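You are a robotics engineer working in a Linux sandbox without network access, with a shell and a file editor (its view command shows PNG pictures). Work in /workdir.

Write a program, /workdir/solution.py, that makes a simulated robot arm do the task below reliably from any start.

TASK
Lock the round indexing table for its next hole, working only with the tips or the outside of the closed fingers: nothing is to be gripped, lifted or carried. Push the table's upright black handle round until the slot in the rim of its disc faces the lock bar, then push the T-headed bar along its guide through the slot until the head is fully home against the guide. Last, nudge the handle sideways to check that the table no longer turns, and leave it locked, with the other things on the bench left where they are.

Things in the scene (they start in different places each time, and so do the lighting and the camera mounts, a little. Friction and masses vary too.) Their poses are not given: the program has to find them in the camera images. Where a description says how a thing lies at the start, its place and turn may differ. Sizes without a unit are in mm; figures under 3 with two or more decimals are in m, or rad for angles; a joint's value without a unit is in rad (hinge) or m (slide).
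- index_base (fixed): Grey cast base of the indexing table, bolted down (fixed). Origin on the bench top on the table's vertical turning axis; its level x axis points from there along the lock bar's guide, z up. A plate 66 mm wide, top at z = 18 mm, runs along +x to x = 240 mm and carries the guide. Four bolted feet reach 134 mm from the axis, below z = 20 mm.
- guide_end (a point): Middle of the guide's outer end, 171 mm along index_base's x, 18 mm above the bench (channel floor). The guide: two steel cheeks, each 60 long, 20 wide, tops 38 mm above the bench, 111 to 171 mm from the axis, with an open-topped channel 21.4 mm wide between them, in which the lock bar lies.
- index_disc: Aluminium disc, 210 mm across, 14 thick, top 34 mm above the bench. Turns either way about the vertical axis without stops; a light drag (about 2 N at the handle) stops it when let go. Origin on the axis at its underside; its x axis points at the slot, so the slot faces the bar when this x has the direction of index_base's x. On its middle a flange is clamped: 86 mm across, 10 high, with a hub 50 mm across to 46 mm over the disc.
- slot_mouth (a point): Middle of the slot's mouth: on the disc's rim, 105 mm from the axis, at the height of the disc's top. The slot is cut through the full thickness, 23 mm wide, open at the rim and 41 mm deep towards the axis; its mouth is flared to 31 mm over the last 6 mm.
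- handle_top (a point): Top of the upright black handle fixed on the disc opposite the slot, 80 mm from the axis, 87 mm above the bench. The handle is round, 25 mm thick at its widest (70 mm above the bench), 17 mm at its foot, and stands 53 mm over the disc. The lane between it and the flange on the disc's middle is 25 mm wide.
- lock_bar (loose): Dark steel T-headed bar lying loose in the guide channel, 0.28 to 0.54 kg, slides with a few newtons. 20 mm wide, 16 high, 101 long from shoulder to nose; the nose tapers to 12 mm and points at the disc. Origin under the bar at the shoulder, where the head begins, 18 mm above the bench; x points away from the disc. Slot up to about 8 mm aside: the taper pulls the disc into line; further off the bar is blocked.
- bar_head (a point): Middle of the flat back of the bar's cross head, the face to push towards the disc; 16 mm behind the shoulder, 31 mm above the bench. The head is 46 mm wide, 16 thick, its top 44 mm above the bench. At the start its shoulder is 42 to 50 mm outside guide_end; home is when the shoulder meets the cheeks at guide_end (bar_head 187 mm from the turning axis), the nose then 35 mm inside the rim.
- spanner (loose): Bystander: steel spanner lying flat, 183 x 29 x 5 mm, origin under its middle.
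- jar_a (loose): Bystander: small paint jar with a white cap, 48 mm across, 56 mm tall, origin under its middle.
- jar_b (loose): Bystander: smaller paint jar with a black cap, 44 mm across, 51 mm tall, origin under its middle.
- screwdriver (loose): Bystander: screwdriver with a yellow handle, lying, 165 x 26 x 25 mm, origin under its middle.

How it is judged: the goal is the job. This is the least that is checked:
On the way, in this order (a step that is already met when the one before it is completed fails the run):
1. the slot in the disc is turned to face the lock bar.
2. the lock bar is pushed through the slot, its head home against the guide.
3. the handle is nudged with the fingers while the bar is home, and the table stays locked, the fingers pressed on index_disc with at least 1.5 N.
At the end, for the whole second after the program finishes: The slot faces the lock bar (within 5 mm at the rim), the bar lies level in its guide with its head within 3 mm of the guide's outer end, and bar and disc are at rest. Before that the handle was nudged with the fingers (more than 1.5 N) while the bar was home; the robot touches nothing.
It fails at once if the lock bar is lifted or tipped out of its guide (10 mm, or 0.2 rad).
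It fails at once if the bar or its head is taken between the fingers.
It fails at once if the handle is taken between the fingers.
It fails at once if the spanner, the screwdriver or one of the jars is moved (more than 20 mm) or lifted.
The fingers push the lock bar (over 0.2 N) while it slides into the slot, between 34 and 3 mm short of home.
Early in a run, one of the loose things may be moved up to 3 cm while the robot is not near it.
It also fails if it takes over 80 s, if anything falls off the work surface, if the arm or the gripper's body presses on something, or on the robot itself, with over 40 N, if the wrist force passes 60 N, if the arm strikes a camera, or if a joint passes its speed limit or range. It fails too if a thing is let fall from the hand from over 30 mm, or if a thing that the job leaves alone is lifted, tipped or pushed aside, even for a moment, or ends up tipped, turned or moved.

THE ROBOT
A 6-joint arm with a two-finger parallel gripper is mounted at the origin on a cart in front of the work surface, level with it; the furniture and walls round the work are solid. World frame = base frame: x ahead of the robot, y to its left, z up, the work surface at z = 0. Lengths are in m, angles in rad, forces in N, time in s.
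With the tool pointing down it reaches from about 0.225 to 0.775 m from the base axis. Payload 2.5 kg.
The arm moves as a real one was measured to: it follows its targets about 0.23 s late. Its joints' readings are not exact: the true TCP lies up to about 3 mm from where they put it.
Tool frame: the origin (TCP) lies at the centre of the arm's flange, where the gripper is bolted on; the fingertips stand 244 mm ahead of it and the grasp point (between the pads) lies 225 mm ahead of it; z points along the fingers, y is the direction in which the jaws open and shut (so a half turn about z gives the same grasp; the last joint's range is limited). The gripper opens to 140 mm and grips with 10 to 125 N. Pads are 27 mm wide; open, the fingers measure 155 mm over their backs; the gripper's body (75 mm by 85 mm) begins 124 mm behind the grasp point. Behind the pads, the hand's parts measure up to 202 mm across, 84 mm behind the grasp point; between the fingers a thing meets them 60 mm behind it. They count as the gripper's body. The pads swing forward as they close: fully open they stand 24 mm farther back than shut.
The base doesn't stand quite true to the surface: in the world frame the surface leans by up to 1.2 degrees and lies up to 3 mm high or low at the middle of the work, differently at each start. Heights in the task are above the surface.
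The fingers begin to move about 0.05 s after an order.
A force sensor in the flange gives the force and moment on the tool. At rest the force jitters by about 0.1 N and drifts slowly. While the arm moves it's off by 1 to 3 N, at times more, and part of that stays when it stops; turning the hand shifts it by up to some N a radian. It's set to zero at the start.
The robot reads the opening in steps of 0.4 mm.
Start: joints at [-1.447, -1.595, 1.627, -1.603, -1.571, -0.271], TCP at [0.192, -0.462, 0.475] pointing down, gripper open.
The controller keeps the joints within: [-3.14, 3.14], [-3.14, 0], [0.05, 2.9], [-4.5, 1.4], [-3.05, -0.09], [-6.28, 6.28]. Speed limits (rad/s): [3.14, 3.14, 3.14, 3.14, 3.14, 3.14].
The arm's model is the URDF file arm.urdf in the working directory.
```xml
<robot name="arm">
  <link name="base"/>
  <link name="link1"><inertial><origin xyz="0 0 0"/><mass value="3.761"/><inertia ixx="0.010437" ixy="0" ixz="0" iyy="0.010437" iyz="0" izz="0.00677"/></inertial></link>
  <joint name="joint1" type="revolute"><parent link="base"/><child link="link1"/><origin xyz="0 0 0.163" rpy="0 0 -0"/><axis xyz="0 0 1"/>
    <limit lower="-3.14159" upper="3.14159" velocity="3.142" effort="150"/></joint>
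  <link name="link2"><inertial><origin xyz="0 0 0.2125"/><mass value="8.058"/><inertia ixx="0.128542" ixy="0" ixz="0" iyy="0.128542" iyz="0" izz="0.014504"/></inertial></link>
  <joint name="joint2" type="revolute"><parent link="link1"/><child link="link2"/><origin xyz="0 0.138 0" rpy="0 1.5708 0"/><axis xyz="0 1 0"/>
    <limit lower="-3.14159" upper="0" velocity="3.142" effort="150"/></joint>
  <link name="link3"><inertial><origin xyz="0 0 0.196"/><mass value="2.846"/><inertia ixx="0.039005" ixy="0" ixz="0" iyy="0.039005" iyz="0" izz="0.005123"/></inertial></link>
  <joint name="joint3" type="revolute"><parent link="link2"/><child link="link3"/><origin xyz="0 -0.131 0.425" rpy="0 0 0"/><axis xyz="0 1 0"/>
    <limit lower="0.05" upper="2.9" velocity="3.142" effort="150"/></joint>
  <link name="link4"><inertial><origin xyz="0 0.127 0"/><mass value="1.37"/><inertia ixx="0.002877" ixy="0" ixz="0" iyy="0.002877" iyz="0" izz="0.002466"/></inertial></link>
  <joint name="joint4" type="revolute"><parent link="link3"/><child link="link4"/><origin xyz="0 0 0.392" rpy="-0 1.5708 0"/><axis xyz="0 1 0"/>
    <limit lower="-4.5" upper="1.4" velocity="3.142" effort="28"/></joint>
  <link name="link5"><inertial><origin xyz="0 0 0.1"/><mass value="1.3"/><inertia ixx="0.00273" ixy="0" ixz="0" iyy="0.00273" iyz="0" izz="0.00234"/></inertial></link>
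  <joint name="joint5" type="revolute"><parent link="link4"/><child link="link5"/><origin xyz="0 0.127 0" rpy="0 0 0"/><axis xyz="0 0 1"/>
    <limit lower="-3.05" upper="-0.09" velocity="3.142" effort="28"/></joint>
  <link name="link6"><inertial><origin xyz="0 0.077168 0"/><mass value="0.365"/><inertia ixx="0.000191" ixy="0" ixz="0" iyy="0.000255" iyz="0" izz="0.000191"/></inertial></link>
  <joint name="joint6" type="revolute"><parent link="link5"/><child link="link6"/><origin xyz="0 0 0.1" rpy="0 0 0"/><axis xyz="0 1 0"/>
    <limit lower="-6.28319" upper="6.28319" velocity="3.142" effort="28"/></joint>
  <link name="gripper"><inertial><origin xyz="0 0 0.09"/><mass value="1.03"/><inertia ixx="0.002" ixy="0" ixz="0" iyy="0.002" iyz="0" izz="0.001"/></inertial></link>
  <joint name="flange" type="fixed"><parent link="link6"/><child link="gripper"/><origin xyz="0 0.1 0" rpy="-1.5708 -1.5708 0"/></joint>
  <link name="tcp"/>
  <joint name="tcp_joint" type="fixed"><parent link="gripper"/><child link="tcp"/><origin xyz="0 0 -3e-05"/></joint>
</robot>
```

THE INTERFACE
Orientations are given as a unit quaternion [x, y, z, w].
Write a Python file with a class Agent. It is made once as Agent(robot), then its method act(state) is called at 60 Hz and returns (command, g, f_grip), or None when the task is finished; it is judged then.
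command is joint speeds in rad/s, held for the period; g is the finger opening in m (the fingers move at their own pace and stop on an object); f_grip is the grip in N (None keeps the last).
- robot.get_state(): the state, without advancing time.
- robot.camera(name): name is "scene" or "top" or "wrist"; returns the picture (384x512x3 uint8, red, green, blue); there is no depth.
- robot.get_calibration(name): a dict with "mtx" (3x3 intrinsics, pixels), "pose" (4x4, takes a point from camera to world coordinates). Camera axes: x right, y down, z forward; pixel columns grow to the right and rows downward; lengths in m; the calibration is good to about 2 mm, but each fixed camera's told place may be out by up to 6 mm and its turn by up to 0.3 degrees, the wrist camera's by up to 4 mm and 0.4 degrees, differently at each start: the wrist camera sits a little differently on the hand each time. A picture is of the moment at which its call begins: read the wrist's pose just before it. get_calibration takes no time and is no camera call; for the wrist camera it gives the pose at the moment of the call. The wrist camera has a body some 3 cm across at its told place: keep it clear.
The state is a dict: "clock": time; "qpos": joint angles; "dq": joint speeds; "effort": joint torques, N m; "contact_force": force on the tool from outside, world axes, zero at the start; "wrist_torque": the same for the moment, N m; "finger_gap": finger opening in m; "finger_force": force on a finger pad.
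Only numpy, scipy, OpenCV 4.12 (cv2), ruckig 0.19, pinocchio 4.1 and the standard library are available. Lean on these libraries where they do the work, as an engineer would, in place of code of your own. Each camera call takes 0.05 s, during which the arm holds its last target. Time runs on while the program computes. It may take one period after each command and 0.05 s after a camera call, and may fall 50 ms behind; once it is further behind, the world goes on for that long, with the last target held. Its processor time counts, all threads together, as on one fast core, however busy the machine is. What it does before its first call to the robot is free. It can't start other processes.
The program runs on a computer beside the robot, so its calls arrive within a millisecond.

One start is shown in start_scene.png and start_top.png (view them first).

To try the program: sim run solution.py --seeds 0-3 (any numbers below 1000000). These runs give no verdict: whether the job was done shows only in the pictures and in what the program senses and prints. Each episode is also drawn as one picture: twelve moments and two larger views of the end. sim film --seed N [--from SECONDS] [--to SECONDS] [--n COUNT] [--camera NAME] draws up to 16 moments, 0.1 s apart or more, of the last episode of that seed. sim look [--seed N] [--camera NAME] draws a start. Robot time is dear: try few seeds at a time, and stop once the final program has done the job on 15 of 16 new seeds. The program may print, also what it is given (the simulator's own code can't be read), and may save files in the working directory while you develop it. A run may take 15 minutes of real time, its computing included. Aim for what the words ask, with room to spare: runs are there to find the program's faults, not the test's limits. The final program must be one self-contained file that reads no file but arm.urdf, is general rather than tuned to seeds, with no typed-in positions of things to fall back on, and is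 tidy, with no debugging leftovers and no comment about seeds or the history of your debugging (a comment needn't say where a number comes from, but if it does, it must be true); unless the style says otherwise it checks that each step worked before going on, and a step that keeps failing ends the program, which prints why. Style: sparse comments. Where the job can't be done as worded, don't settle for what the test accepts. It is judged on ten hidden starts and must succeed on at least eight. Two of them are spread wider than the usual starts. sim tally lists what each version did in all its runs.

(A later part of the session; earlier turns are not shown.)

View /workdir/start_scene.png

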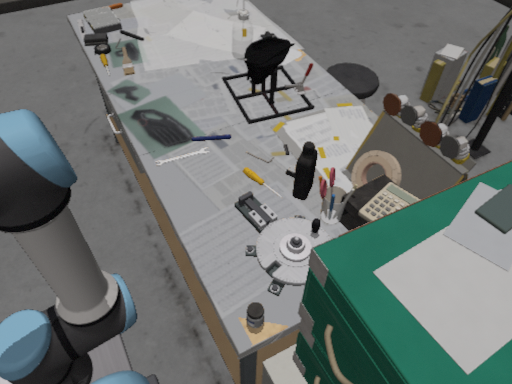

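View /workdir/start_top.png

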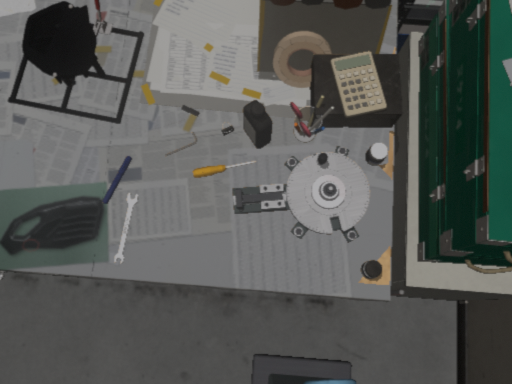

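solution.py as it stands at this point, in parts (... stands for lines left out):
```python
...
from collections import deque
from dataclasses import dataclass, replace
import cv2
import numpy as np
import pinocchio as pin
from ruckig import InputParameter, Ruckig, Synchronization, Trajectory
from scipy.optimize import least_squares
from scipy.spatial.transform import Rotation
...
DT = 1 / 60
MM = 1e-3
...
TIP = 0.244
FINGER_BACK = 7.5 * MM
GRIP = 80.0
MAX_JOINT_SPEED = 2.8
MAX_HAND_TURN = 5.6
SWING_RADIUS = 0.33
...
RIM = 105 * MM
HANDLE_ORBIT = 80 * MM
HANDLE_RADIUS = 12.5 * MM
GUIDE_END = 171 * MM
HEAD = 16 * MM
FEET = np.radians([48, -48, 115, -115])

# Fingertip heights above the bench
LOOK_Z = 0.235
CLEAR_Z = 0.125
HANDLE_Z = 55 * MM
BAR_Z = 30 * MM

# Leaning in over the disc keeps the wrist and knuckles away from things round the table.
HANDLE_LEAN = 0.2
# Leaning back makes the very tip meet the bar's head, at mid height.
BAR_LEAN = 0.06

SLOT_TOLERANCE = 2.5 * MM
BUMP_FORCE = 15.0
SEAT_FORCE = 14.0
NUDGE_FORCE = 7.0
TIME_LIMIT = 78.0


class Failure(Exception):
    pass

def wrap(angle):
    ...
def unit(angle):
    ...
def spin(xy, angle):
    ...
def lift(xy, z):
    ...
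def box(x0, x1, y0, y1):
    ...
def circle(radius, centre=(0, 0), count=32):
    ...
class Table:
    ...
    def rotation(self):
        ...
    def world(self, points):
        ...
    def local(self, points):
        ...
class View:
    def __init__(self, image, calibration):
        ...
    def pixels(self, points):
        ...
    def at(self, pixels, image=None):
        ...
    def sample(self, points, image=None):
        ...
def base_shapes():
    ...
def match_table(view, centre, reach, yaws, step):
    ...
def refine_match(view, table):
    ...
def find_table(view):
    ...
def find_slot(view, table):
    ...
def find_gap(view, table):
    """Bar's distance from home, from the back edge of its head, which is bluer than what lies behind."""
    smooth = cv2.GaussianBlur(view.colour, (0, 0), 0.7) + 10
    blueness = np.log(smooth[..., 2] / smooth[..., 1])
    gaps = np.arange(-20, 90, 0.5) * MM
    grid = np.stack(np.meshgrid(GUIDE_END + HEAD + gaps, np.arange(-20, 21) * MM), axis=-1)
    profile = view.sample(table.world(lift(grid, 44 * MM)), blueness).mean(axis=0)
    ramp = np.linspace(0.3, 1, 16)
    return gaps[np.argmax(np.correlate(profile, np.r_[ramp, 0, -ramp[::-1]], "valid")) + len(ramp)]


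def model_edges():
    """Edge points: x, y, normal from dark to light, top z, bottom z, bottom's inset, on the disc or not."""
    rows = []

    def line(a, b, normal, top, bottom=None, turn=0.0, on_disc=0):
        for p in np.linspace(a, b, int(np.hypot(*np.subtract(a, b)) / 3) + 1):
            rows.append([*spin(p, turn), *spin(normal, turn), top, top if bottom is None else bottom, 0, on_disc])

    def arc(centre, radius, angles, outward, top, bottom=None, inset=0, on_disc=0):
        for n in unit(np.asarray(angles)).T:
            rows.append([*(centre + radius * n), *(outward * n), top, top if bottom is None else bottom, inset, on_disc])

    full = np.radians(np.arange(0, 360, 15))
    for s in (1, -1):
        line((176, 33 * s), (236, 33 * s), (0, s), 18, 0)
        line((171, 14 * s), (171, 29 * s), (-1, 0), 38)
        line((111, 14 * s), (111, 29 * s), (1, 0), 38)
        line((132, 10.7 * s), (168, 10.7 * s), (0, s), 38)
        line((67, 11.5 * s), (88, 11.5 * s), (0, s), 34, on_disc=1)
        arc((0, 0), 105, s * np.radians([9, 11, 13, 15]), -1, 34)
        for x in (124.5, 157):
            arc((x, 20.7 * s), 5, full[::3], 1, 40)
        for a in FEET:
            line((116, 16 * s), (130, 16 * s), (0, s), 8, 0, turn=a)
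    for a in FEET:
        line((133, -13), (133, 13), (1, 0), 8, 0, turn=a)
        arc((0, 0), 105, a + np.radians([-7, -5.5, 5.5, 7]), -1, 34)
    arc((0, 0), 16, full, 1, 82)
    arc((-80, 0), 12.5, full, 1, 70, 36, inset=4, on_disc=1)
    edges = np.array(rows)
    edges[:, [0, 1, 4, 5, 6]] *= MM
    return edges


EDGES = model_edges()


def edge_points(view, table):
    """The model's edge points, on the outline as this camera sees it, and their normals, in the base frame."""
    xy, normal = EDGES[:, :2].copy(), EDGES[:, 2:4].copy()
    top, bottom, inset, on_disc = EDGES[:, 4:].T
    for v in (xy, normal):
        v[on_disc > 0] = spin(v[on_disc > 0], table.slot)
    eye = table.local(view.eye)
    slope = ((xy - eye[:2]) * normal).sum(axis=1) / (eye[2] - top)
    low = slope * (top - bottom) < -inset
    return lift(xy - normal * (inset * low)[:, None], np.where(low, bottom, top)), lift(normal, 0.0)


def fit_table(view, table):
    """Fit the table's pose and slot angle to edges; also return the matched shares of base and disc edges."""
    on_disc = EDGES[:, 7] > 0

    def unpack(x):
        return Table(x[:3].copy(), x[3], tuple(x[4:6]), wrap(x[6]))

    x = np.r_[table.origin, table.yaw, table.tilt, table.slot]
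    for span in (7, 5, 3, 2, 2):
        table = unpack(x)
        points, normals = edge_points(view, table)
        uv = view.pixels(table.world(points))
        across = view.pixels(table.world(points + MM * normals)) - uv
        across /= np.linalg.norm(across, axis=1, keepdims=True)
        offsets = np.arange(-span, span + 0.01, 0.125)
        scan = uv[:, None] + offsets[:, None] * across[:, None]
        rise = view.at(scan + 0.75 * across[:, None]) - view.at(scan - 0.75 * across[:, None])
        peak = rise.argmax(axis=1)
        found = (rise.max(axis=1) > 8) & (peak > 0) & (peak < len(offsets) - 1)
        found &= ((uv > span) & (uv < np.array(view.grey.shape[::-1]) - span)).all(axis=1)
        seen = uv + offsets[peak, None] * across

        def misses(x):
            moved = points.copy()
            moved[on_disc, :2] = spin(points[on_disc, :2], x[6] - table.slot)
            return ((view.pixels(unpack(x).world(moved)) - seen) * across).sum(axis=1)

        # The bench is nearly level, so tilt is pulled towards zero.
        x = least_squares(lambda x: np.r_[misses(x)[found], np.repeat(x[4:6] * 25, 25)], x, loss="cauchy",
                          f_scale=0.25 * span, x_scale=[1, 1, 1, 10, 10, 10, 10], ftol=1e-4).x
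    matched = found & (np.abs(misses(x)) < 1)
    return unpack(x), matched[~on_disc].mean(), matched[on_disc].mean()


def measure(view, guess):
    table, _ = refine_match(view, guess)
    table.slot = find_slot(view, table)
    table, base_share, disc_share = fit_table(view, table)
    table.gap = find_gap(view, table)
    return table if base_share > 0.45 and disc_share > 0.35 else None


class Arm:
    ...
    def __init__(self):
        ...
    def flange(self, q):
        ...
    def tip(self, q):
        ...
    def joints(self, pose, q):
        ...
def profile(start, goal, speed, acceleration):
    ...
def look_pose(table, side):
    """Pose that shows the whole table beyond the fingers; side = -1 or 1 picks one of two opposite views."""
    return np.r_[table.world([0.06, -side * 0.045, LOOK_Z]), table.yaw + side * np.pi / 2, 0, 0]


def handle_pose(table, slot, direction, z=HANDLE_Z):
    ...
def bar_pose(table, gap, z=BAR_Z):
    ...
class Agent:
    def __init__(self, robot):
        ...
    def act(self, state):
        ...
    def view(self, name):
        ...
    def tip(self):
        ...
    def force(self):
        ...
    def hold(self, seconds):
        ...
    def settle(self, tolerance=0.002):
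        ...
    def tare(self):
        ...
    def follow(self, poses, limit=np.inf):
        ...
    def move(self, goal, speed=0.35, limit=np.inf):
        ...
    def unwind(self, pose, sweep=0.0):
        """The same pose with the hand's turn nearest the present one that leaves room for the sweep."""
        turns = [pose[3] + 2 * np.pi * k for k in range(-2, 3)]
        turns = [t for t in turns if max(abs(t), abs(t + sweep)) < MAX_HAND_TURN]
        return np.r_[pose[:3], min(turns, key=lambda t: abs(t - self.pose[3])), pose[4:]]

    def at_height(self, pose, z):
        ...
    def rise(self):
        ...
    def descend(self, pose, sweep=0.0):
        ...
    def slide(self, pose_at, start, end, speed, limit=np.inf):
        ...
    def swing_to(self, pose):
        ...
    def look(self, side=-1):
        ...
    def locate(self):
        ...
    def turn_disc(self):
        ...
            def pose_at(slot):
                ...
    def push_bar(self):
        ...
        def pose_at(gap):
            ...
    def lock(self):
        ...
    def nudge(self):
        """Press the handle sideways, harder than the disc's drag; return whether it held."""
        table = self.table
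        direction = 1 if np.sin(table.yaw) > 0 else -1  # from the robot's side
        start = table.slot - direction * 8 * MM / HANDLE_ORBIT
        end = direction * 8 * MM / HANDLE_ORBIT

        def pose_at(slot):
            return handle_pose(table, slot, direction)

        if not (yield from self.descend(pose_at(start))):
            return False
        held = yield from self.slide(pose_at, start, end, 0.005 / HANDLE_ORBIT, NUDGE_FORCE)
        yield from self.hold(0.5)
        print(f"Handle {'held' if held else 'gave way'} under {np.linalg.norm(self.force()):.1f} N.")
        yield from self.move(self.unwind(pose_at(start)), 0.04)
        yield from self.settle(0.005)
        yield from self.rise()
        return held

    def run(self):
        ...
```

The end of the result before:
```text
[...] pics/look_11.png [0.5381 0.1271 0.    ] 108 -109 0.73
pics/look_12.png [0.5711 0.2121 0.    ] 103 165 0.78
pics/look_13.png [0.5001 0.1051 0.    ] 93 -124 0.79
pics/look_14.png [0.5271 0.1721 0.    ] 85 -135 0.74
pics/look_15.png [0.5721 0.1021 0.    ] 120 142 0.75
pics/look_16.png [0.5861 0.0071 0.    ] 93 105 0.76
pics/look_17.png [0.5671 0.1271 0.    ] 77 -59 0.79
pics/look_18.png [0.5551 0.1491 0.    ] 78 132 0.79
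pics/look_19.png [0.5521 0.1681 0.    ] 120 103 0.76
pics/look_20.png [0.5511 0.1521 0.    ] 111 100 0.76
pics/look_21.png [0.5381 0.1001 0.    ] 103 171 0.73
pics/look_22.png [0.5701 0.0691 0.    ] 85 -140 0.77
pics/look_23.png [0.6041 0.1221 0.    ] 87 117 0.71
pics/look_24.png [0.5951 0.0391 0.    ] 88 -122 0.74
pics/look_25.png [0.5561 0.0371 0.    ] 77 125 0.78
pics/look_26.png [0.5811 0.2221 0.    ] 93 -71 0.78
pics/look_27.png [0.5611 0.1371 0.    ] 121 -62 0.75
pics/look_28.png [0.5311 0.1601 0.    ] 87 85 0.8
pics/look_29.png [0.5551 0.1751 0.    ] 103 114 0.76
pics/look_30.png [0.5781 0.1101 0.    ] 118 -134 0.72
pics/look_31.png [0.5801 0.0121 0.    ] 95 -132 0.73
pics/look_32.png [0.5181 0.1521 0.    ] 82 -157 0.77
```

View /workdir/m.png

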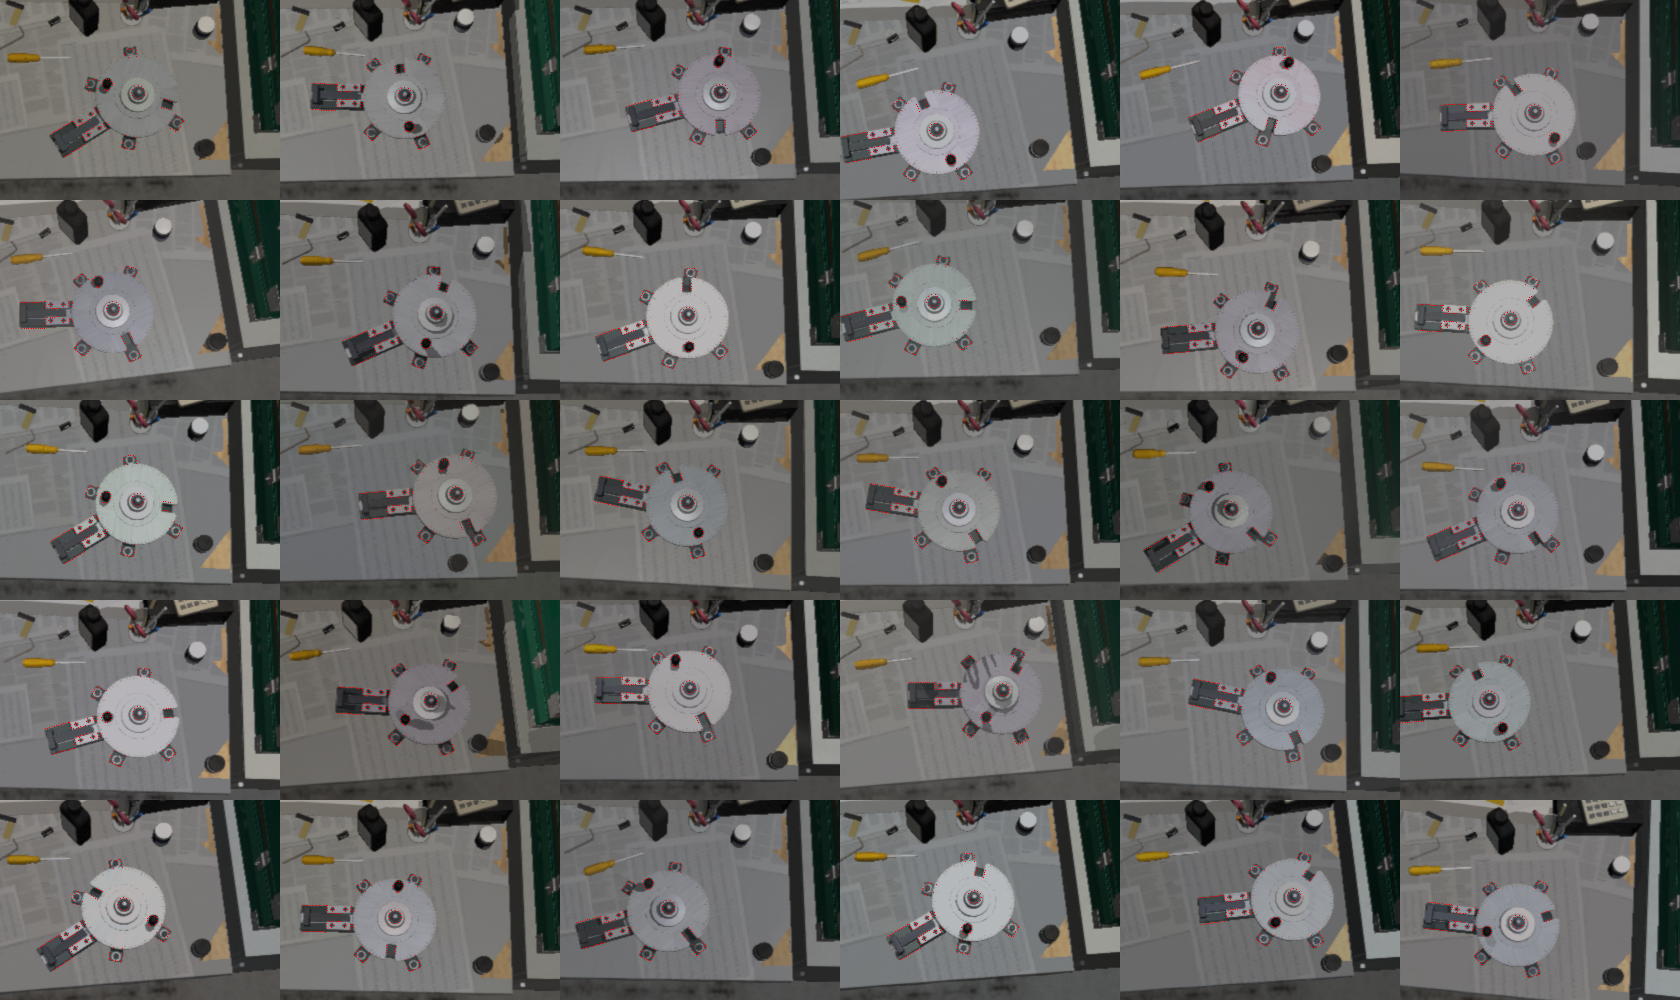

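```bash
cd /workdir; cat > tail.py <<'E'

import pickle as _pk
_Base = Agent
_fit = fit_table
def fit_table(v, t):
    r = _fit(v, t); print('   fit', (r[0].origin*1000).round(1), np.degrees([r[0].yaw,*r[0].tilt,r[0].slot]).round(2), round(r[1],2), round(r[2],2)); return r
class Agent(_Base):
    def __init__(s, r):
        super().__init__(r); s.log=[]; s.pics=[]
    def view(s, n):
        v = super().view(n); s.pics.append((n, v.colour.astype('u1'), dict(mtx=v.mtx, pose=np.vstack([np.c_[v.axes, v.eye],[0,0,0,1]])), None if s.table is None else dict(vars(s.table)))); return v
    def act(s, st):
        r = super().act(st)
        s.log.append(np.r_[st['clock'], s.tip(), s.arm.tip(s.q), st['contact_force'], s.zero, st['finger_gap'], st['qpos']])
        if r is None:
            k = '%03d_%03d' % tuple(np.round(s.table.origin[:2]*1000)); print('   log', k)
            _pk.dump((s.pics, np.array(s.log), dict(vars(s.table))), open(f'd/r_{k}.pk', 'wb'))
        return r
E
cat solution.py tail.py > dev.py; sim run dev.py --seeds 2
```

```text
seed 2: ran (42.53 s, 0.83 s of it while the program computed)
  peaks (forces smoothed over 0.04 s; joint_speed as a share of its limit): {'wrist_N': 14.84, 'joint_speed': 0.77}
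  printed:
       fit [ 5.818e+02  1.305e+02 -1.000e-01] [ 8.690e+01 -1.700e-01  2.000e-02 -8.122e+01] 0.78 0.78
    5.0 s: slot -148.9 mm round the rim, bar 46.0 mm from home.
       fit [588.3 136.2  -1.1] [ 86.86  -0.23   0.41 -81.12] 0.77 0.95
    7.5 s: slot -148.7 mm round the rim, bar 46.0 mm from home.
       fit [582.  130.6  -1.1] [ 8.709e+01 -5.000e-02 -2.500e-01  2.600e-01] 0.78 0.4
    18.5 s: slot +0.5 mm round the rim, bar 46.5 mm from home.
    Bar stopped with the fingers +0.4 mm from home.
       fit [582.  130.4  -0.6] [87.   -0.16 -0.35  0.27] 0.79 0.55
    30.9 s: slot +0.5 mm round the rim, bar -1.0 mm from home.
    Handle held under 4.7 N.
       fit [582.1 130.6  -1. ] [ 8.713e+01 -2.000e-02 -2.300e-01  1.390e+00] 0.78 0.57
    41.1 s: slot +2.5 mm round the rim, bar -0.5 mm from home.
    The table is locked.
       log 585_133
seed 2 drawn, picture: /workdir/pics/film_4_2.png
1 run
```

View /workdir/pics/film_4_2.png

```bash
cd /workdir; cat > an.py <<'E'
import pickle,sys,cv2,numpy as np
from solution import *
np.set_printoptions(precision=1,suppress=True,linewidth=150)
pics,L,T=pickle.load(open(f'd/r_{sys.argv[1]}.pk','rb'));T=Table(**T)
for a in sys.argv[2:]:
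    t0,t1,k=map(float,a.split(','))
    for r in L[(L[:,0]>t0)&(L[:,0]<t1)][::int(k)]: print(f'{r[0]:.2f}',T.local(r[1:4])*1e3,T.local(r[4:7])*1e3,(r[7:10]-r[10:13])@T.rotation(),round(r[13]*1e3,1))
    print()
out=[]
for n,im,c,g in pics[1:]:
    v=View(im,c);t=measure(v,Table(**g));b=cv2.resize(im[:260,30:480,::-1],None,fx=2,fy=2,interpolation=cv2.INTER_CUBIC)
    if t is not None:
        P=np.vstack([edge_points(v,t)[0],[[GUIDE_END+HEAD+t.gap,y*MM,.044] for y in range(-22,23,4)]])
        for u in (v.pixels(t.world(P))-[30,0]+.5)*2-.5: cv2.circle(b,(int(u[0]*4),int(u[1]*4)),3,(0,0,255),-1,cv2.LINE_AA,2)
    out.append(b)
if len(out)%2: out.append(b*0)
cv2.imwrite('m.png',np.vstack([np.hstack(out[k:k+2]) for k in range(0,len(out),2)]))
E
python3 an.py 585_133 11.5,16,12 22.5,29,8 35,39,4
```

View /workdir/m.png

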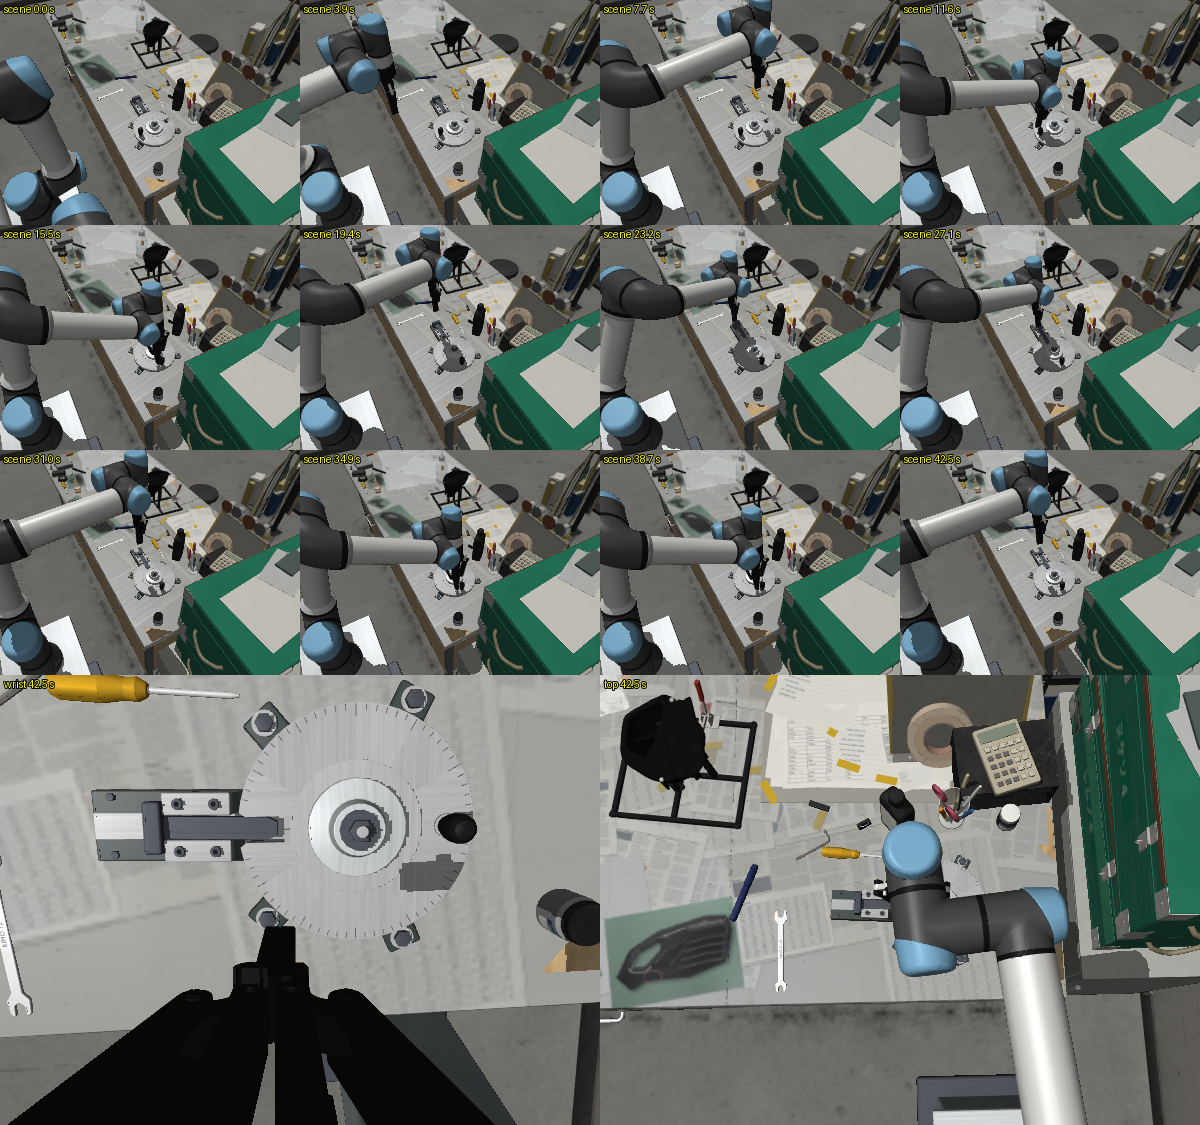

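```text
11.51 [19.6 80.  67.2] [19.6 80.1 55.2] [0.1 0.1 0.3] 0.0
11.71 [19.6 80.1 58.2] [19.6 80.1 55. ] [-0.2 -0.   0.5] 0.0
11.91 [19.6 80.1 55.6] [19.6 80.1 55. ] [ 0.2 -0.1  0.7] 0.0
12.11 [19.6 80.1 55.1] [19.6 80.1 55. ] [ 0.1 -0.1  0.4] 0.0
12.31 [19.5 80.1 55. ] [18.3 80.4 55. ] [-0.1 -0.2 -0.3] 0.0
12.51 [18.  80.4 55. ] [10.8 81.8 55. ] [-0.3 -0.3 -0.3] 0.0
12.71 [11.6 81.5 55. ] [-0.7 82.5 55. ] [0.3 0.2 0.4] 0.0
12.91 [ 1.8 82.2 55. ] [-12.2  81.6  55. ] [ 3.3  1.3 -1. ] -0.0
13.11 [-9.5 81.6 54.9] [-23.4  79.1  55. ] [ 3.3  1.  -0.9] -0.0
13.31 [-20.7  79.6  54.8] [-34.2  75.   55. ] [ 4.3  2.3 -1.4] -0.0
13.51 [-31.5  75.8  54.8] [-44.4  69.5  55. ] [ 3.5  2.7 -1.3] -0.0
13.71 [-41.8  70.7  54.7] [-53.6  62.6  55. ] [ 2.4  4.2 -2.2] -0.0
13.91 [-51.3  64.2  54.7] [-61.8  54.5  55. ] [ 2.9  3.8 -2. ] -0.0
14.11 [-59.7  56.4  54.7] [-68.8  45.4  55. ] [ 2.4  3.1 -1.8] -0.0
14.31 [-67.   47.5  54.6] [-74.5  35.3  55. ] [ 3.3  3.8 -2.9] -0.0
14.51 [-72.9  37.8  54.6] [-78.5  25.3  55. ] [ 1.7  5.2 -2.7] -0.0
14.71 [-77.1  28.1  54.6] [-79.9  20.3  55. ] [ 2.7  4.6 -2.5] -0.0
14.91 [-79.1  22.4  54.7] [-80.  20.  55.] [ 2.1  5.3 -1.4] -0.0
15.11 [-79.7  20.7  54.8] [-80.  20.  55.] [ 2.6  5.9 -1.4] -0.0
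15.31 [-79.7  20.4  54.8] [-80.   20.1  55. ] [ 2.3  5.1 -1.3] -0.0
15.51 [-79.7  20.6  54.8] [-79.   23.5  55. ] [ 1.6  4.3 -0.4] -0.0
15.71 [-79.2  22.9  55. ] [-78.3  25.9  55. ] [ 0.2  2.7 -0.3] -0.0
15.91 [-78.5  25.1  55. ] [-78.3  25.9  55. ] [ 1.3  2.7 -0.2] -0.0

22.51 [251.   -0.   30.2] [251.   0.  30.] [-0.2 -0.   0.7] -0.0
22.64 [251.   -0.   30.1] [250.9   0.   30. ] [-0.1  0.1  0. ] -0.0
22.77 [250.9  -0.1  30. ] [249.5   0.   30. ] [-0.3  0.   0. ] -0.0
22.91 [250.3  -0.   30. ] [246.9   0.   30. ] [ 0.2  0.2 -0.1] -0.0
23.04 [248.6  -0.   30. ] [244.3   0.   30. ] [ 0.7  0.3 -0.2] -0.0
23.18 [246.2  -0.1  30. ] [241.6   0.   30. ] [ 0.8  0.1 -0.3] -0.0
23.31 [243.7  -0.   30. ] [238.9   0.   30. ] [ 0.8  0.2 -0.1] -0.0
23.44 [241.2  -0.1  30.1] [236.3   0.   30. ] [ 1.4  0.1 -0.3] -0.0
23.57 [238.5   0.   30. ] [233.6   0.   30. ] [ 1.7 -0.1 -0.4] -0.0
23.71 [235.9   0.   30. ] [230.9   0.   30. ] [ 1.7  0.2 -0.9] -0.0
23.84 [233.2   0.   29.9] [228.3   0.   30. ] [ 1.1 -0.1 -0.4] -0.0
23.98 [230.5   0.   29.9] [225.6   0.   30. ] [ 1.5  0.2 -1.3] -0.0
24.11 [227.9   0.   30. ] [222.9   0.   30. ] [ 2.  -0.4 -1. ] -0.0
24.24 [225.2   0.1  30. ] [220.3   0.   30. ] [ 1.8 -0.2 -1. ] -0.0
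24.38 [222.5   0.   30. ] [217.6   0.   30. ] [ 1.1 -0.2 -1.3] -0.0
24.51 [219.9   0.   29.9] [214.9   0.   30. ] [ 1.3 -0.  -1.5] -0.0
24.64 [217.2   0.1  29.9] [212.3   0.   30. ] [ 1.1 -0.2 -1. ] -0.0
24.77 [214.5   0.1  29.9] [209.6   0.   30. ] [ 1.8  0.  -1.3] -0.0
24.91 [211.9   0.   29.9] [206.9   0.   30. ] [ 1.8 -0.2 -1.1] -0.0
25.04 [209.2   0.1  29.9] [204.3   0.   30. ] [ 2.   0.3 -1.8] -0.0
25.18 [206.5   0.   29.9] [201.8   0.   30. ] [ 1.7 -0.2 -2. ] -0.0
25.31 [204.    0.1  29.9] [200.6   0.   30. ] [ 1.8 -0.1 -2.4] -0.0
25.44 [202.    0.   29.9] [200.5   0.   30. ] [ 1.6  0.4 -1.3] -0.0
25.57 [201.1   0.1  29.9] [200.1   0.   30. ] [ 1.3  0.2 -0.9] -0.0
25.71 [200.6   0.   29.9] [199.6   0.   30. ] [ 1.3  0.2 -1. ] -0.0
25.84 [200.1   0.   30. ] [199.   0.  30.] [ 1.6 -0.1 -1.3] -0.0
25.98 [199.6   0.1  29.9] [198.5   0.   30. ] [ 1.1 -0.2 -1.1] -0.0
26.11 [199.    0.1  29.9] [198.   0.  30.] [ 1.2 -0.3 -1.2] -0.0
26.24 [198.6   0.1  30. ] [197.4   0.   30. ] [ 1.3 -0.2 -1.3] -0.0
26.38 [198.    0.   29.9] [196.9   0.   30. ] [ 1.2  0.3 -1.4] -0.0
26.51 [197.5   0.   29.9] [196.4   0.   30. ] [ 1.4  0.1 -1.6] -0.0
26.64 [196.9   0.1  29.9] [195.8   0.   30. ] [ 0.7  0.  -1.5] -0.0
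26.77 [196.4   0.   29.9] [195.3   0.   30. ] [ 0.9  0.2 -1.3] -0.0
26.91 [195.8   0.   30. ] [194.8   0.   30. ] [ 1.   0.3 -1. ] -0.0
27.04 [195.3   0.1  30. ] [194.2   0.   30. ] [ 1.2  0.3 -1.4] -0.0
27.18 [195.1   0.1  29.9] [193.7   0.   30. ] [ 3.5  0.1 -2. ] -0.0
27.31 [194.9   0.1  29.9] [193.2   0.   30. ] [ 6.  -0.4 -2.5] -0.0
27.44 [194.7   0.1  29.9] [192.6   0.   30. ] [ 8.1 -0.8 -3.7] -0.0
27.57 [194.5   0.2  29.9] [192.1   0.   30. ] [10.3 -1.6 -4.3] -0.0
27.71 [194.3   0.1  30. ] [191.6   0.   30. ] [13.2 -2.1 -4.5] -0.0
27.84 [194.3   0.2  30. ] [194.3   0.2  30. ] [14.2 -1.9 -5. ] -0.0
27.98 [194.7   0.3  30. ] [194.3   0.2  30. ] [ 9.4 -1.7 -3. ] -0.0
28.11 [194.9   0.3  30. ] [194.9   0.   30. ] [ 7.  -1.2 -2.3] -0.0
28.24 [195.1   0.3  29.9] [195.6   0.   30. ] [ 5.  -0.5 -2.3] -0.0
28.38 [195.3   0.2  29.9] [198.2   0.   30. ] [ 1.7  0.2 -0.8] -0.0
28.51 [196.7  -0.   30. ] [201.3   0.   30. ] [ 0.  -0.4 -0.6] -0.0
28.64 [199.   -0.1  30. ] [202.8   0.   30. ] [ 0.1 -0.7 -0.1] -0.0
28.77 [201.2   0.   30. ] [202.9  -0.   30. ] [ 0.4  0.  -0.2] -0.0
28.91 [202.3  -0.   30.1] [202.9  -0.   35.5] [ 0.5  0.  -0. ] -0.0

35.01 [-77.8  27.5  55. ] [-77.8  27.4  55. ] [-0.1  0.2 -0.2] 0.0
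35.08 [-77.8  27.5  55. ] [-77.8  27.3  55. ] [-0.4 -0.1 -0.1] -0.0
35.14 [-77.8  27.4  55. ] [-77.9  27.   55. ] [-0.1  0.1 -0.1] -0.0
35.21 [-77.8  27.4  55. ] [-78.   26.8  55. ] [ 0.1  0.  -0.1] -0.0
35.27 [-77.9  27.2  55.1] [-78.1  26.4  55. ] [-0.1 -0.4  0. ] -0.0
35.34 [-77.9  27.1  55. ] [-78.2  26.1  55. ] [-0.3 -0.4 -0.1] -0.0
35.41 [-78.   26.8  55. ] [-78.3  25.8  55. ] [-0.2 -0.   0.1] -0.0
35.48 [-78.1  26.6  55. ] [-78.4  25.5  55. ] [-0.1  0.2  0.1] -0.0
35.54 [-78.2  26.3  55. ] [-78.5  25.1  55. ] [ 0.1  0.  -0.2] -0.0
35.61 [-78.3  26.   55. ] [-78.6  24.8  55. ] [-0.4 -0.3  0. ] -0.0
35.67 [-78.4  25.6  55. ] [-78.7  24.5  55. ] [ 0.4 -0.5 -0. ] -0.0
35.74 [-78.5  25.3  55. ] [-78.8  24.2  55. ] [ 0.4 -0.3 -0.3] -0.0
35.81 [-78.6  25.   55. ] [-78.9  23.8  55. ] [-0.  -0.5  0.6] -0.0
35.88 [-78.7  24.7  55. ] [-79.   23.5  55. ] [ 0.3 -0.3  0. ] -0.0
35.94 [-78.8  24.3  55. ] [-79.1  23.2  55. ] [-0.  -0.2 -0.3] 0.0
36.01 [-78.9  24.   55. ] [-79.2  22.8  55. ] [ 0.3 -0.3  0.2] -0.0
36.08 [-79.   23.7  55. ] [-79.3  22.5  55. ] [ 0.2  0.1 -0.2] -0.0
36.14 [-79.1  23.3  55. ] [-79.4  22.2  55. ] [ 0.4  0.8 -0.1] -0.0
36.21 [-79.2  23.   55. ] [-79.5  21.8  55. ] [ 0.3  0.1 -0.1] -0.0
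36.27 [-79.3  22.7  55. ] [-79.6  21.5  55. ] [ 0.5  0.6 -0.1] -0.0
36.34 [-79.4  22.4  55. ] [-79.7  21.2  55. ] [0.1 0.5 0.1] -0.0
36.41 [-79.5  22.1  55. ] [-79.8  20.9  55. ] [-0.3  0.6 -0.3] -0.0
36.48 [-79.6  21.7  55. ] [-79.9  20.5  55. ] [-0.5  0.4  0.2] -0.0
36.54 [-79.7  21.3  55. ] [-80.   20.2  55. ] [-0.4  0.3  0.6] -0.0
36.61 [-79.7  21.   55. ] [-80.   19.9  55. ] [-0.4  0.1 -0.3] -0.0
36.67 [-79.8  20.7  55. ] [-80.1  19.5  55. ] [-0.3  0.4  0.4] -0.0
36.74 [-79.9  20.4  55. ] [-80.2  19.2  55. ] [0.3 1.3 0.7] -0.0
36.81 [-79.9  20.2  55. ] [-80.3  18.9  55. ] [0.6 2.  1.3] -0.0
36.88 [-80.   19.9  55. ] [-80.4  18.5  55. ] [0.1 1.7 0.6] -0.0
36.94 [-80.1  19.6  55. ] [-80.4  18.2  55. ] [0.3 1.9 1. ] -0.0
37.01 [-80.2  19.2  55. ] [-80.5  17.8  55. ] [0.6 2.  1.2] -0.0
37.08 [-80.3  18.9  55. ] [-80.6  17.5  55. ] [0.8 3.  1.5] -0.0
37.14 [-80.3  18.6  55. ] [-80.7  17.2  55. ] [0.9 2.6 1.4] -0.0
37.21 [-80.4  18.4  54.9] [-80.7  16.8  55. ] [0.7 4.5 2. ] -0.0
37.27 [-80.5  18.2  54.9] [-80.8  16.5  55. ] [1.7 6.1 3.7] -0.0
37.34 [-80.5  18.   54.9] [-80.5  18.1  54.9] [2.  8.4 5.5] -0.0
37.41 [-80.5  18.   54.9] [-80.5  18.1  54.9] [1.7 9.1 6. ] -0.0
37.48 [-80.5  18.1  54.9] [-80.5  18.1  54.9] [1.1 7.1 4.7] -0.0
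37.54 [-80.4  18.2  54.9] [-80.5  18.1  54.9] [0.9 6.2 4. ] -0.0
37.61 [-80.4  18.3  54.9] [-80.5  18.1  54.9] [0.6 4.7 3.6] -0.0
37.67 [-80.4  18.3  54.9] [-80.5  18.1  54.9] [0.4 4.4 3.2] -0.0
37.74 [-80.4  18.4  54.9] [-80.5  18.1  54.9] [0.4 4.1 2.9] -0.0
37.81 [-80.5  18.4  54.9] [-80.5  18.1  54.9] [0.4 3.8 2.7] -0.0
37.88 [-80.5  18.3  54.9] [-80.3  18.3  54.9] [0.4 3.8 3.1] -0.0
37.94 [-80.5  18.4  54.9] [-79.9  19.7  54.9] [0.3 3.6 3. ] -0.0
38.01 [-80.4  18.5  54.9] [-79.4  21.6  54.9] [-0.1  2.4  2.6] -0.0
38.08 [-80.3  18.9  54.9] [-78.9  23.5  55. ] [-0.5 -0.6  0.2] -0.0
38.14 [-79.9  19.9  54.9] [-78.5  25.4  55. ] [-0.  -0.  -0.3] -0.0
38.21 [-79.5  21.2  54.9] [-78.   27.1  55. ] [ 0.2 -0.1 -0. ] -0.0
38.27 [-79.2  22.7  55. ] [-77.7  27.5  55. ] [-0.9  0.6 -0.5] -0.0
38.34 [-78.8  24.3  55. ] [-77.7  27.5  55. ] [-0.2 -0.4  0.6] -0.0
38.41 [-78.4  25.5  55. ] [-77.7  27.5  55. ] [-0.6 -0.1  0. ] -0.0
38.48 [-78.1  26.2  55. ] [-77.7  27.5  55. ] [-0.2 -0.4 -0.5] -0.0
38.54 [-78.   26.7  55. ] [-77.7  27.5  55. ] [ 0.5 -0.4 -0.3] -0.0
38.61 [-77.9  27.1  55. ] [-77.7  27.5  55. ] [ 0.2 -0.5 -0. ] -0.0
38.67 [-77.8  27.2  55. ] [-77.7  27.5  55.2] [ 0.  -0.3 -0. ] -0.0
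38.74 [-77.8  27.4  55. ] [-77.7  27.5  56.9] [ 0.2 -0.4  0.1] -0.0
38.81 [-77.8  27.5  55.1] [-77.7  27.5  62.2] [ 0.5 -0.9 -0.4] -0.0
38.88 [-77.8  27.6  55.9] [-77.7  27.5  71.4] [-0.1 -0.6 -0.4] -0.0
38.94 [-77.7  27.6  58.3] [-77.6  27.4  83.7] [-0.4 -0.7 -0.8] -0.0
```

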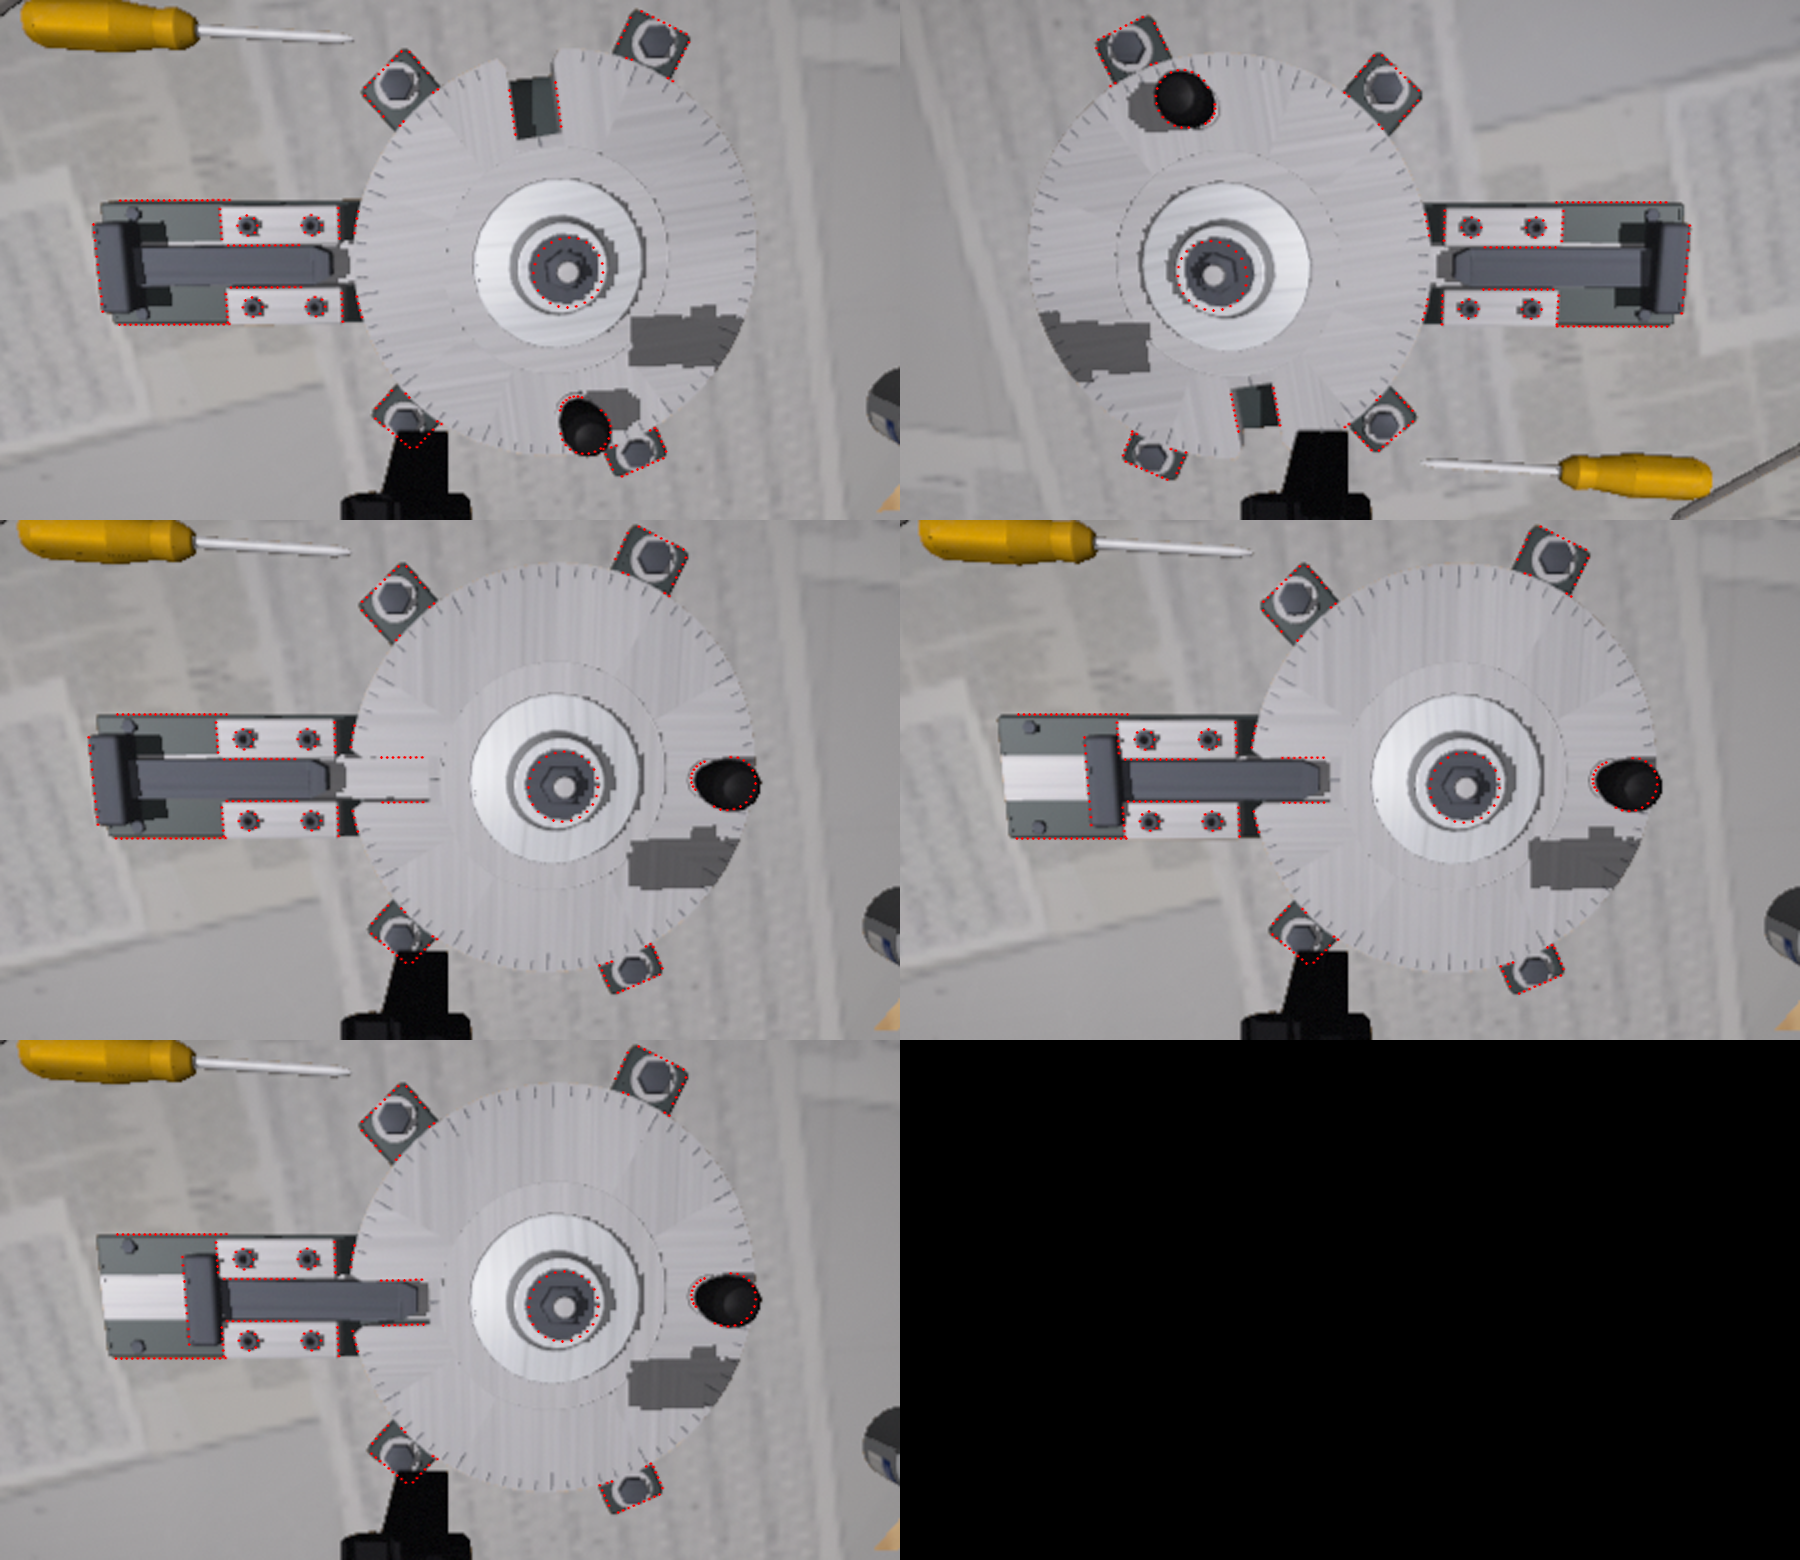

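```bash
cd /workdir; python3 - <<'E'
s=open('solution.py').read()
a=s.index('def model_edges'); b=s.index('def fit_table')
s=s[:a]+'''def model_edges():
    """Edge points with their dark-to-light normals, their walls' (height, inset) levels, and which are the handle's."""
    rows = []

    def add(point, normal, levels, handle=False):
        rows.append((point, normal, (levels * 3)[:3], handle))

    def line(a, b, normal, levels, turn=0.0):
        for p in np.linspace(a, b, int(np.hypot(*np.subtract(a, b)) / 3) + 1):
            add(spin(p, turn), spin(normal, turn), levels)

    def arc(centre, radius, angles, outward, levels, handle=False):
        for n in unit(angles).T:
            add(centre + radius * n, outward * n, levels, handle)

    plate, foot, cheek, disc = [(0, 0), (18, 0)], [(0, 0), (8, 0)], [(38, 0)], [(34, 0)]
    full = np.radians(np.arange(0, 360, 10))
    for s in (1, -1):
        line((176, 33 * s), (236, 33 * s), (0, s), plate)
        line((171, 14 * s), (171, 29 * s), (-1, 0), cheek)
        line((111, 14 * s), (111, 29 * s), (1, 0), cheek)
        line((132, 10.7 * s), (168, 10.7 * s), (0, s), cheek)
        arc((0, 0), 105, s * np.radians([9, 11, 13, 15]), -1, disc)
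        for x in (124.5, 157):
            arc((x, 20.7 * s), 5, full[::4], 1, [(40, 0)])
        for a in FEET:
            line((116, 16 * s), (130, 16 * s), (0, s), foot, turn=a)
    for a in FEET:
        line((133, -13), (133, 13), (1, 0), foot, turn=a)
        arc((0, 0), 105, a + np.radians([-7, -5.5, 5.5, 7]), -1, disc)
    arc((0, 0), 16, full, 1, [(82, 0)])
    arc((-80, 0), 12.5, full, 1, [(38, 4.5), (70, 0), (79, 1.5)], handle=True)
    xy, normals, levels, handle = map(np.array, zip(*rows))
    return xy * MM, normals, levels * MM, handle


EDGE_XY, EDGE_NORMALS, EDGE_LEVELS, ON_HANDLE = model_edges()


def edge_points(view, table):
    """The model's edge points, on the outline as this camera sees it, and their normals, in the base frame."""
    xy, normals = EDGE_XY.copy(), EDGE_NORMALS.copy()
    for v in (xy, normals):
        v[ON_HANDLE] = spin(v[ON_HANDLE], table.slot)
    eye = table.local(view.eye)
    outward = ((xy - eye[:2]) * normals).sum(axis=1, keepdims=True)
    outermost = np.argmax((outward - EDGE_LEVELS[..., 1]) / (eye[2] - EDGE_LEVELS[..., 0]), axis=1)
    z, inset = EDGE_LEVELS[np.arange(len(xy)), outermost].T
    return lift(xy - normals * inset[:, None], z), lift(normals, 0.0)


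'''+s[b:]
s=s.replace('''base and disc edges."""
    on_disc = EDGES[:, 7] > 0
''','''base and handle edges."""
''').replace('on_disc','ON_HANDLE').replace('disc_share > 0.35','handle_share > 0.4').replace('disc_share','handle_share')
s=s.replace('LOOK_Z = 0.235','LOOK_Z = 0.245').replace('-side * 0.045','-side * 0.055').replace('np.arange(-20, 90, 0.5)','np.arange(-20, 96, 0.5)')
s=s.replace('SEAT_FORCE = 14.0','SEAT_FORCE = 12.0').replace('NUDGE_FORCE = 7.0','NUDGE_FORCE = 10.0').replace('0.005 / HANDLE_ORBIT','0.004 / HANDLE_ORBIT')
s=s.replace('''        return np.r_[pose[:3], min(turns''','''        if not turns:
            raise Failure("the wrist cannot turn that far")
        return np.r_[pose[:3], min(turns''')
open('solution.py','w').write(s)
E
cat > t1.py <<'E'
import pickle,glob,sys,numpy as np
from solution import *
np.set_printoptions(precision=2,suppress=True,linewidth=150)
for f in sorted(glob.glob('d/r_*')):
    pics,L,T=pickle.load(open(f,'rb'));print(f)
    for n,im,c,g in pics:
        if n!='wrist': continue
        v=View(im,c);t,s=refine_match(v,Table(**g));t.slot=find_slot(v,t);t,a,b=fit_table(v,t)
        print('  ',t.origin*1e3,np.degrees([t.yaw,*t.tilt]),'slot %.1f ncc %.2f base %.2f handle %.2f gap %.1f'%(t.slot*105,s,a,b,find_gap(v,t)*1e3))
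E
python3 t1.py
cat > cl.py <<'E'
from solution import *
import itertools
A=Arm();q0=np.array([0,-1.4,1.6,-1.8,-1.57,0])
def dbox(p,lo,hi): return np.linalg.norm(np.maximum(np.maximum(lo-p,p-hi),0),axis=-1)
def balls(q):
    T=A.flange(q);M=A.data.oMi;B=[]
    for z in np.linspace(0,.39,10): B.append((M[3].act(np.array([0,0,z])),.045))
    for y in (-.03,0,.05): B.append((M[3].act(np.array([0,y,.392])),.05))
    for j in (5,6): B.append((M[j].translation.copy(),.06))
    for z,y,r in [(.04,0,.05),(.1,.045,.025),(.1,-.045,.025),(.14,.032,.02),(.14,-.032,.02),(.17,.02,.02),(.17,-.02,.02),(.23,0,.015)]: B.append((T.act(np.array([0,y,z])),r))
    B.append((T.act(np.array([.076,.012,.019])),.025))
    return np.array([b[0] for b in B]),np.array([b[1] for b in B])
O={'chest':([.48,-.7,0],[1.2,-.2,.43]),'bottle':([.735,.19,0],[.82,.26,.2]),'pens':([.745,.05,0],[.83,.15,.18])}
for cx,cy in [(.5,.02),(.58,.05),(.62,.03),(.65,.0),(.62,.2),(.65,.15),(.48,.25)]:
    best={k:1 for k in O};Q=[]
    for yaw in np.radians([60,90,135]):
        t=Table(np.array([cx,cy,0]),yaw)
        P=[look_pose(t,1),look_pose(t,-1),bar_pose(t,0),bar_pose(t,.06)]+[handle_pose(t,-d*a,d) for d in(1,-1) for a in np.linspace(0,3.3,20)]
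        for p in P:
            q=A.joints(p,q0);Q.append(q);c,r=balls(q)
            for k,(lo,hi) in O.items(): best[k]=min(best[k],(dbox(c,np.array(lo),np.array(hi))-r).min())
    print(cx,cy,{k:round(v*1e3) for k,v in best.items()},np.min(Q,0).round(1),np.max(Q,0).round(1))
E
python3 cl.py
```

```text
d/r_585_133.pk
   [581.81 130.51  -0.49] [86.92 -0.25 -0.22] slot -148.2 ncc 0.64 base 0.77 handle 1.00 gap 46.0
   [588.34 136.32  -1.48] [86.85 -0.15  0.23] slot -148.2 ncc 0.64 base 0.78 handle 0.92 gap 46.5
   [582.1  130.47  -0.57] [87.12  0.04 -0.04] slot -0.6 ncc 0.69 base 0.77 handle 0.97 gap 46.0
   [582.18 130.42  -0.3 ] [87.06  0.11 -0.25] slot -0.8 ncc 0.54 base 0.80 handle 0.92 gap -1.0
   [582.13 130.46  -0.75] [87.13  0.01 -0.06] slot 1.7 ncc 0.54 base 0.77 handle 0.94 gap -0.5
0.5 0.02 {'chest': 74, 'bottle': 44, 'pens': 81} [-0.3 -1.8  1.4 -2.3 -1.8 -5.9] [ 0.3 -1.   2.3 -1.5 -1.4  2. ]
0.58 0.05 {'chest': 44, 'bottle': -5, 'pens': 57} [-0.2 -1.6  1.1 -2.3 -1.8 -5.8] [ 0.3 -0.8  2.1 -1.5 -1.4  2.1]
0.62 0.03 {'chest': 24, 'bottle': -25, 'pens': 22} [-0.2 -1.5  1.  -2.2 -1.8 -5.9] [ 0.3 -0.8  2.1 -1.4 -1.4  2.1]
0.65 0.0 {'chest': -1, 'bottle': -25, 'pens': -13} [-0.2 -1.5  0.8 -2.2 -1.8 -5.9] [ 0.2 -0.7  2.  -1.4 -1.4  2.1]
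0.62 0.2 {'chest': 164, 'bottle': 7, 'pens': 30} [ 0.1 -1.4  0.5 -2.2 -1.8 -5.6] [ 0.5 -0.5  1.8 -1.4 -1.4  2.4]
0.65 0.15 {'chest': 122, 'bottle': -14, 'pens': -5} [-0.  -1.4  0.4 -2.2 -1.8 -5.7] [ 0.4 -0.5  1.8 -1.4 -1.4  2.3]
0.48 0.25 {'chest': 213, 'bottle': 137, 'pens': 176} [ 0.2 -1.7  1.  -2.3 -1.8 -5.4] [ 0.7 -0.8  2.  -1.5 -1.4  2.5]
```

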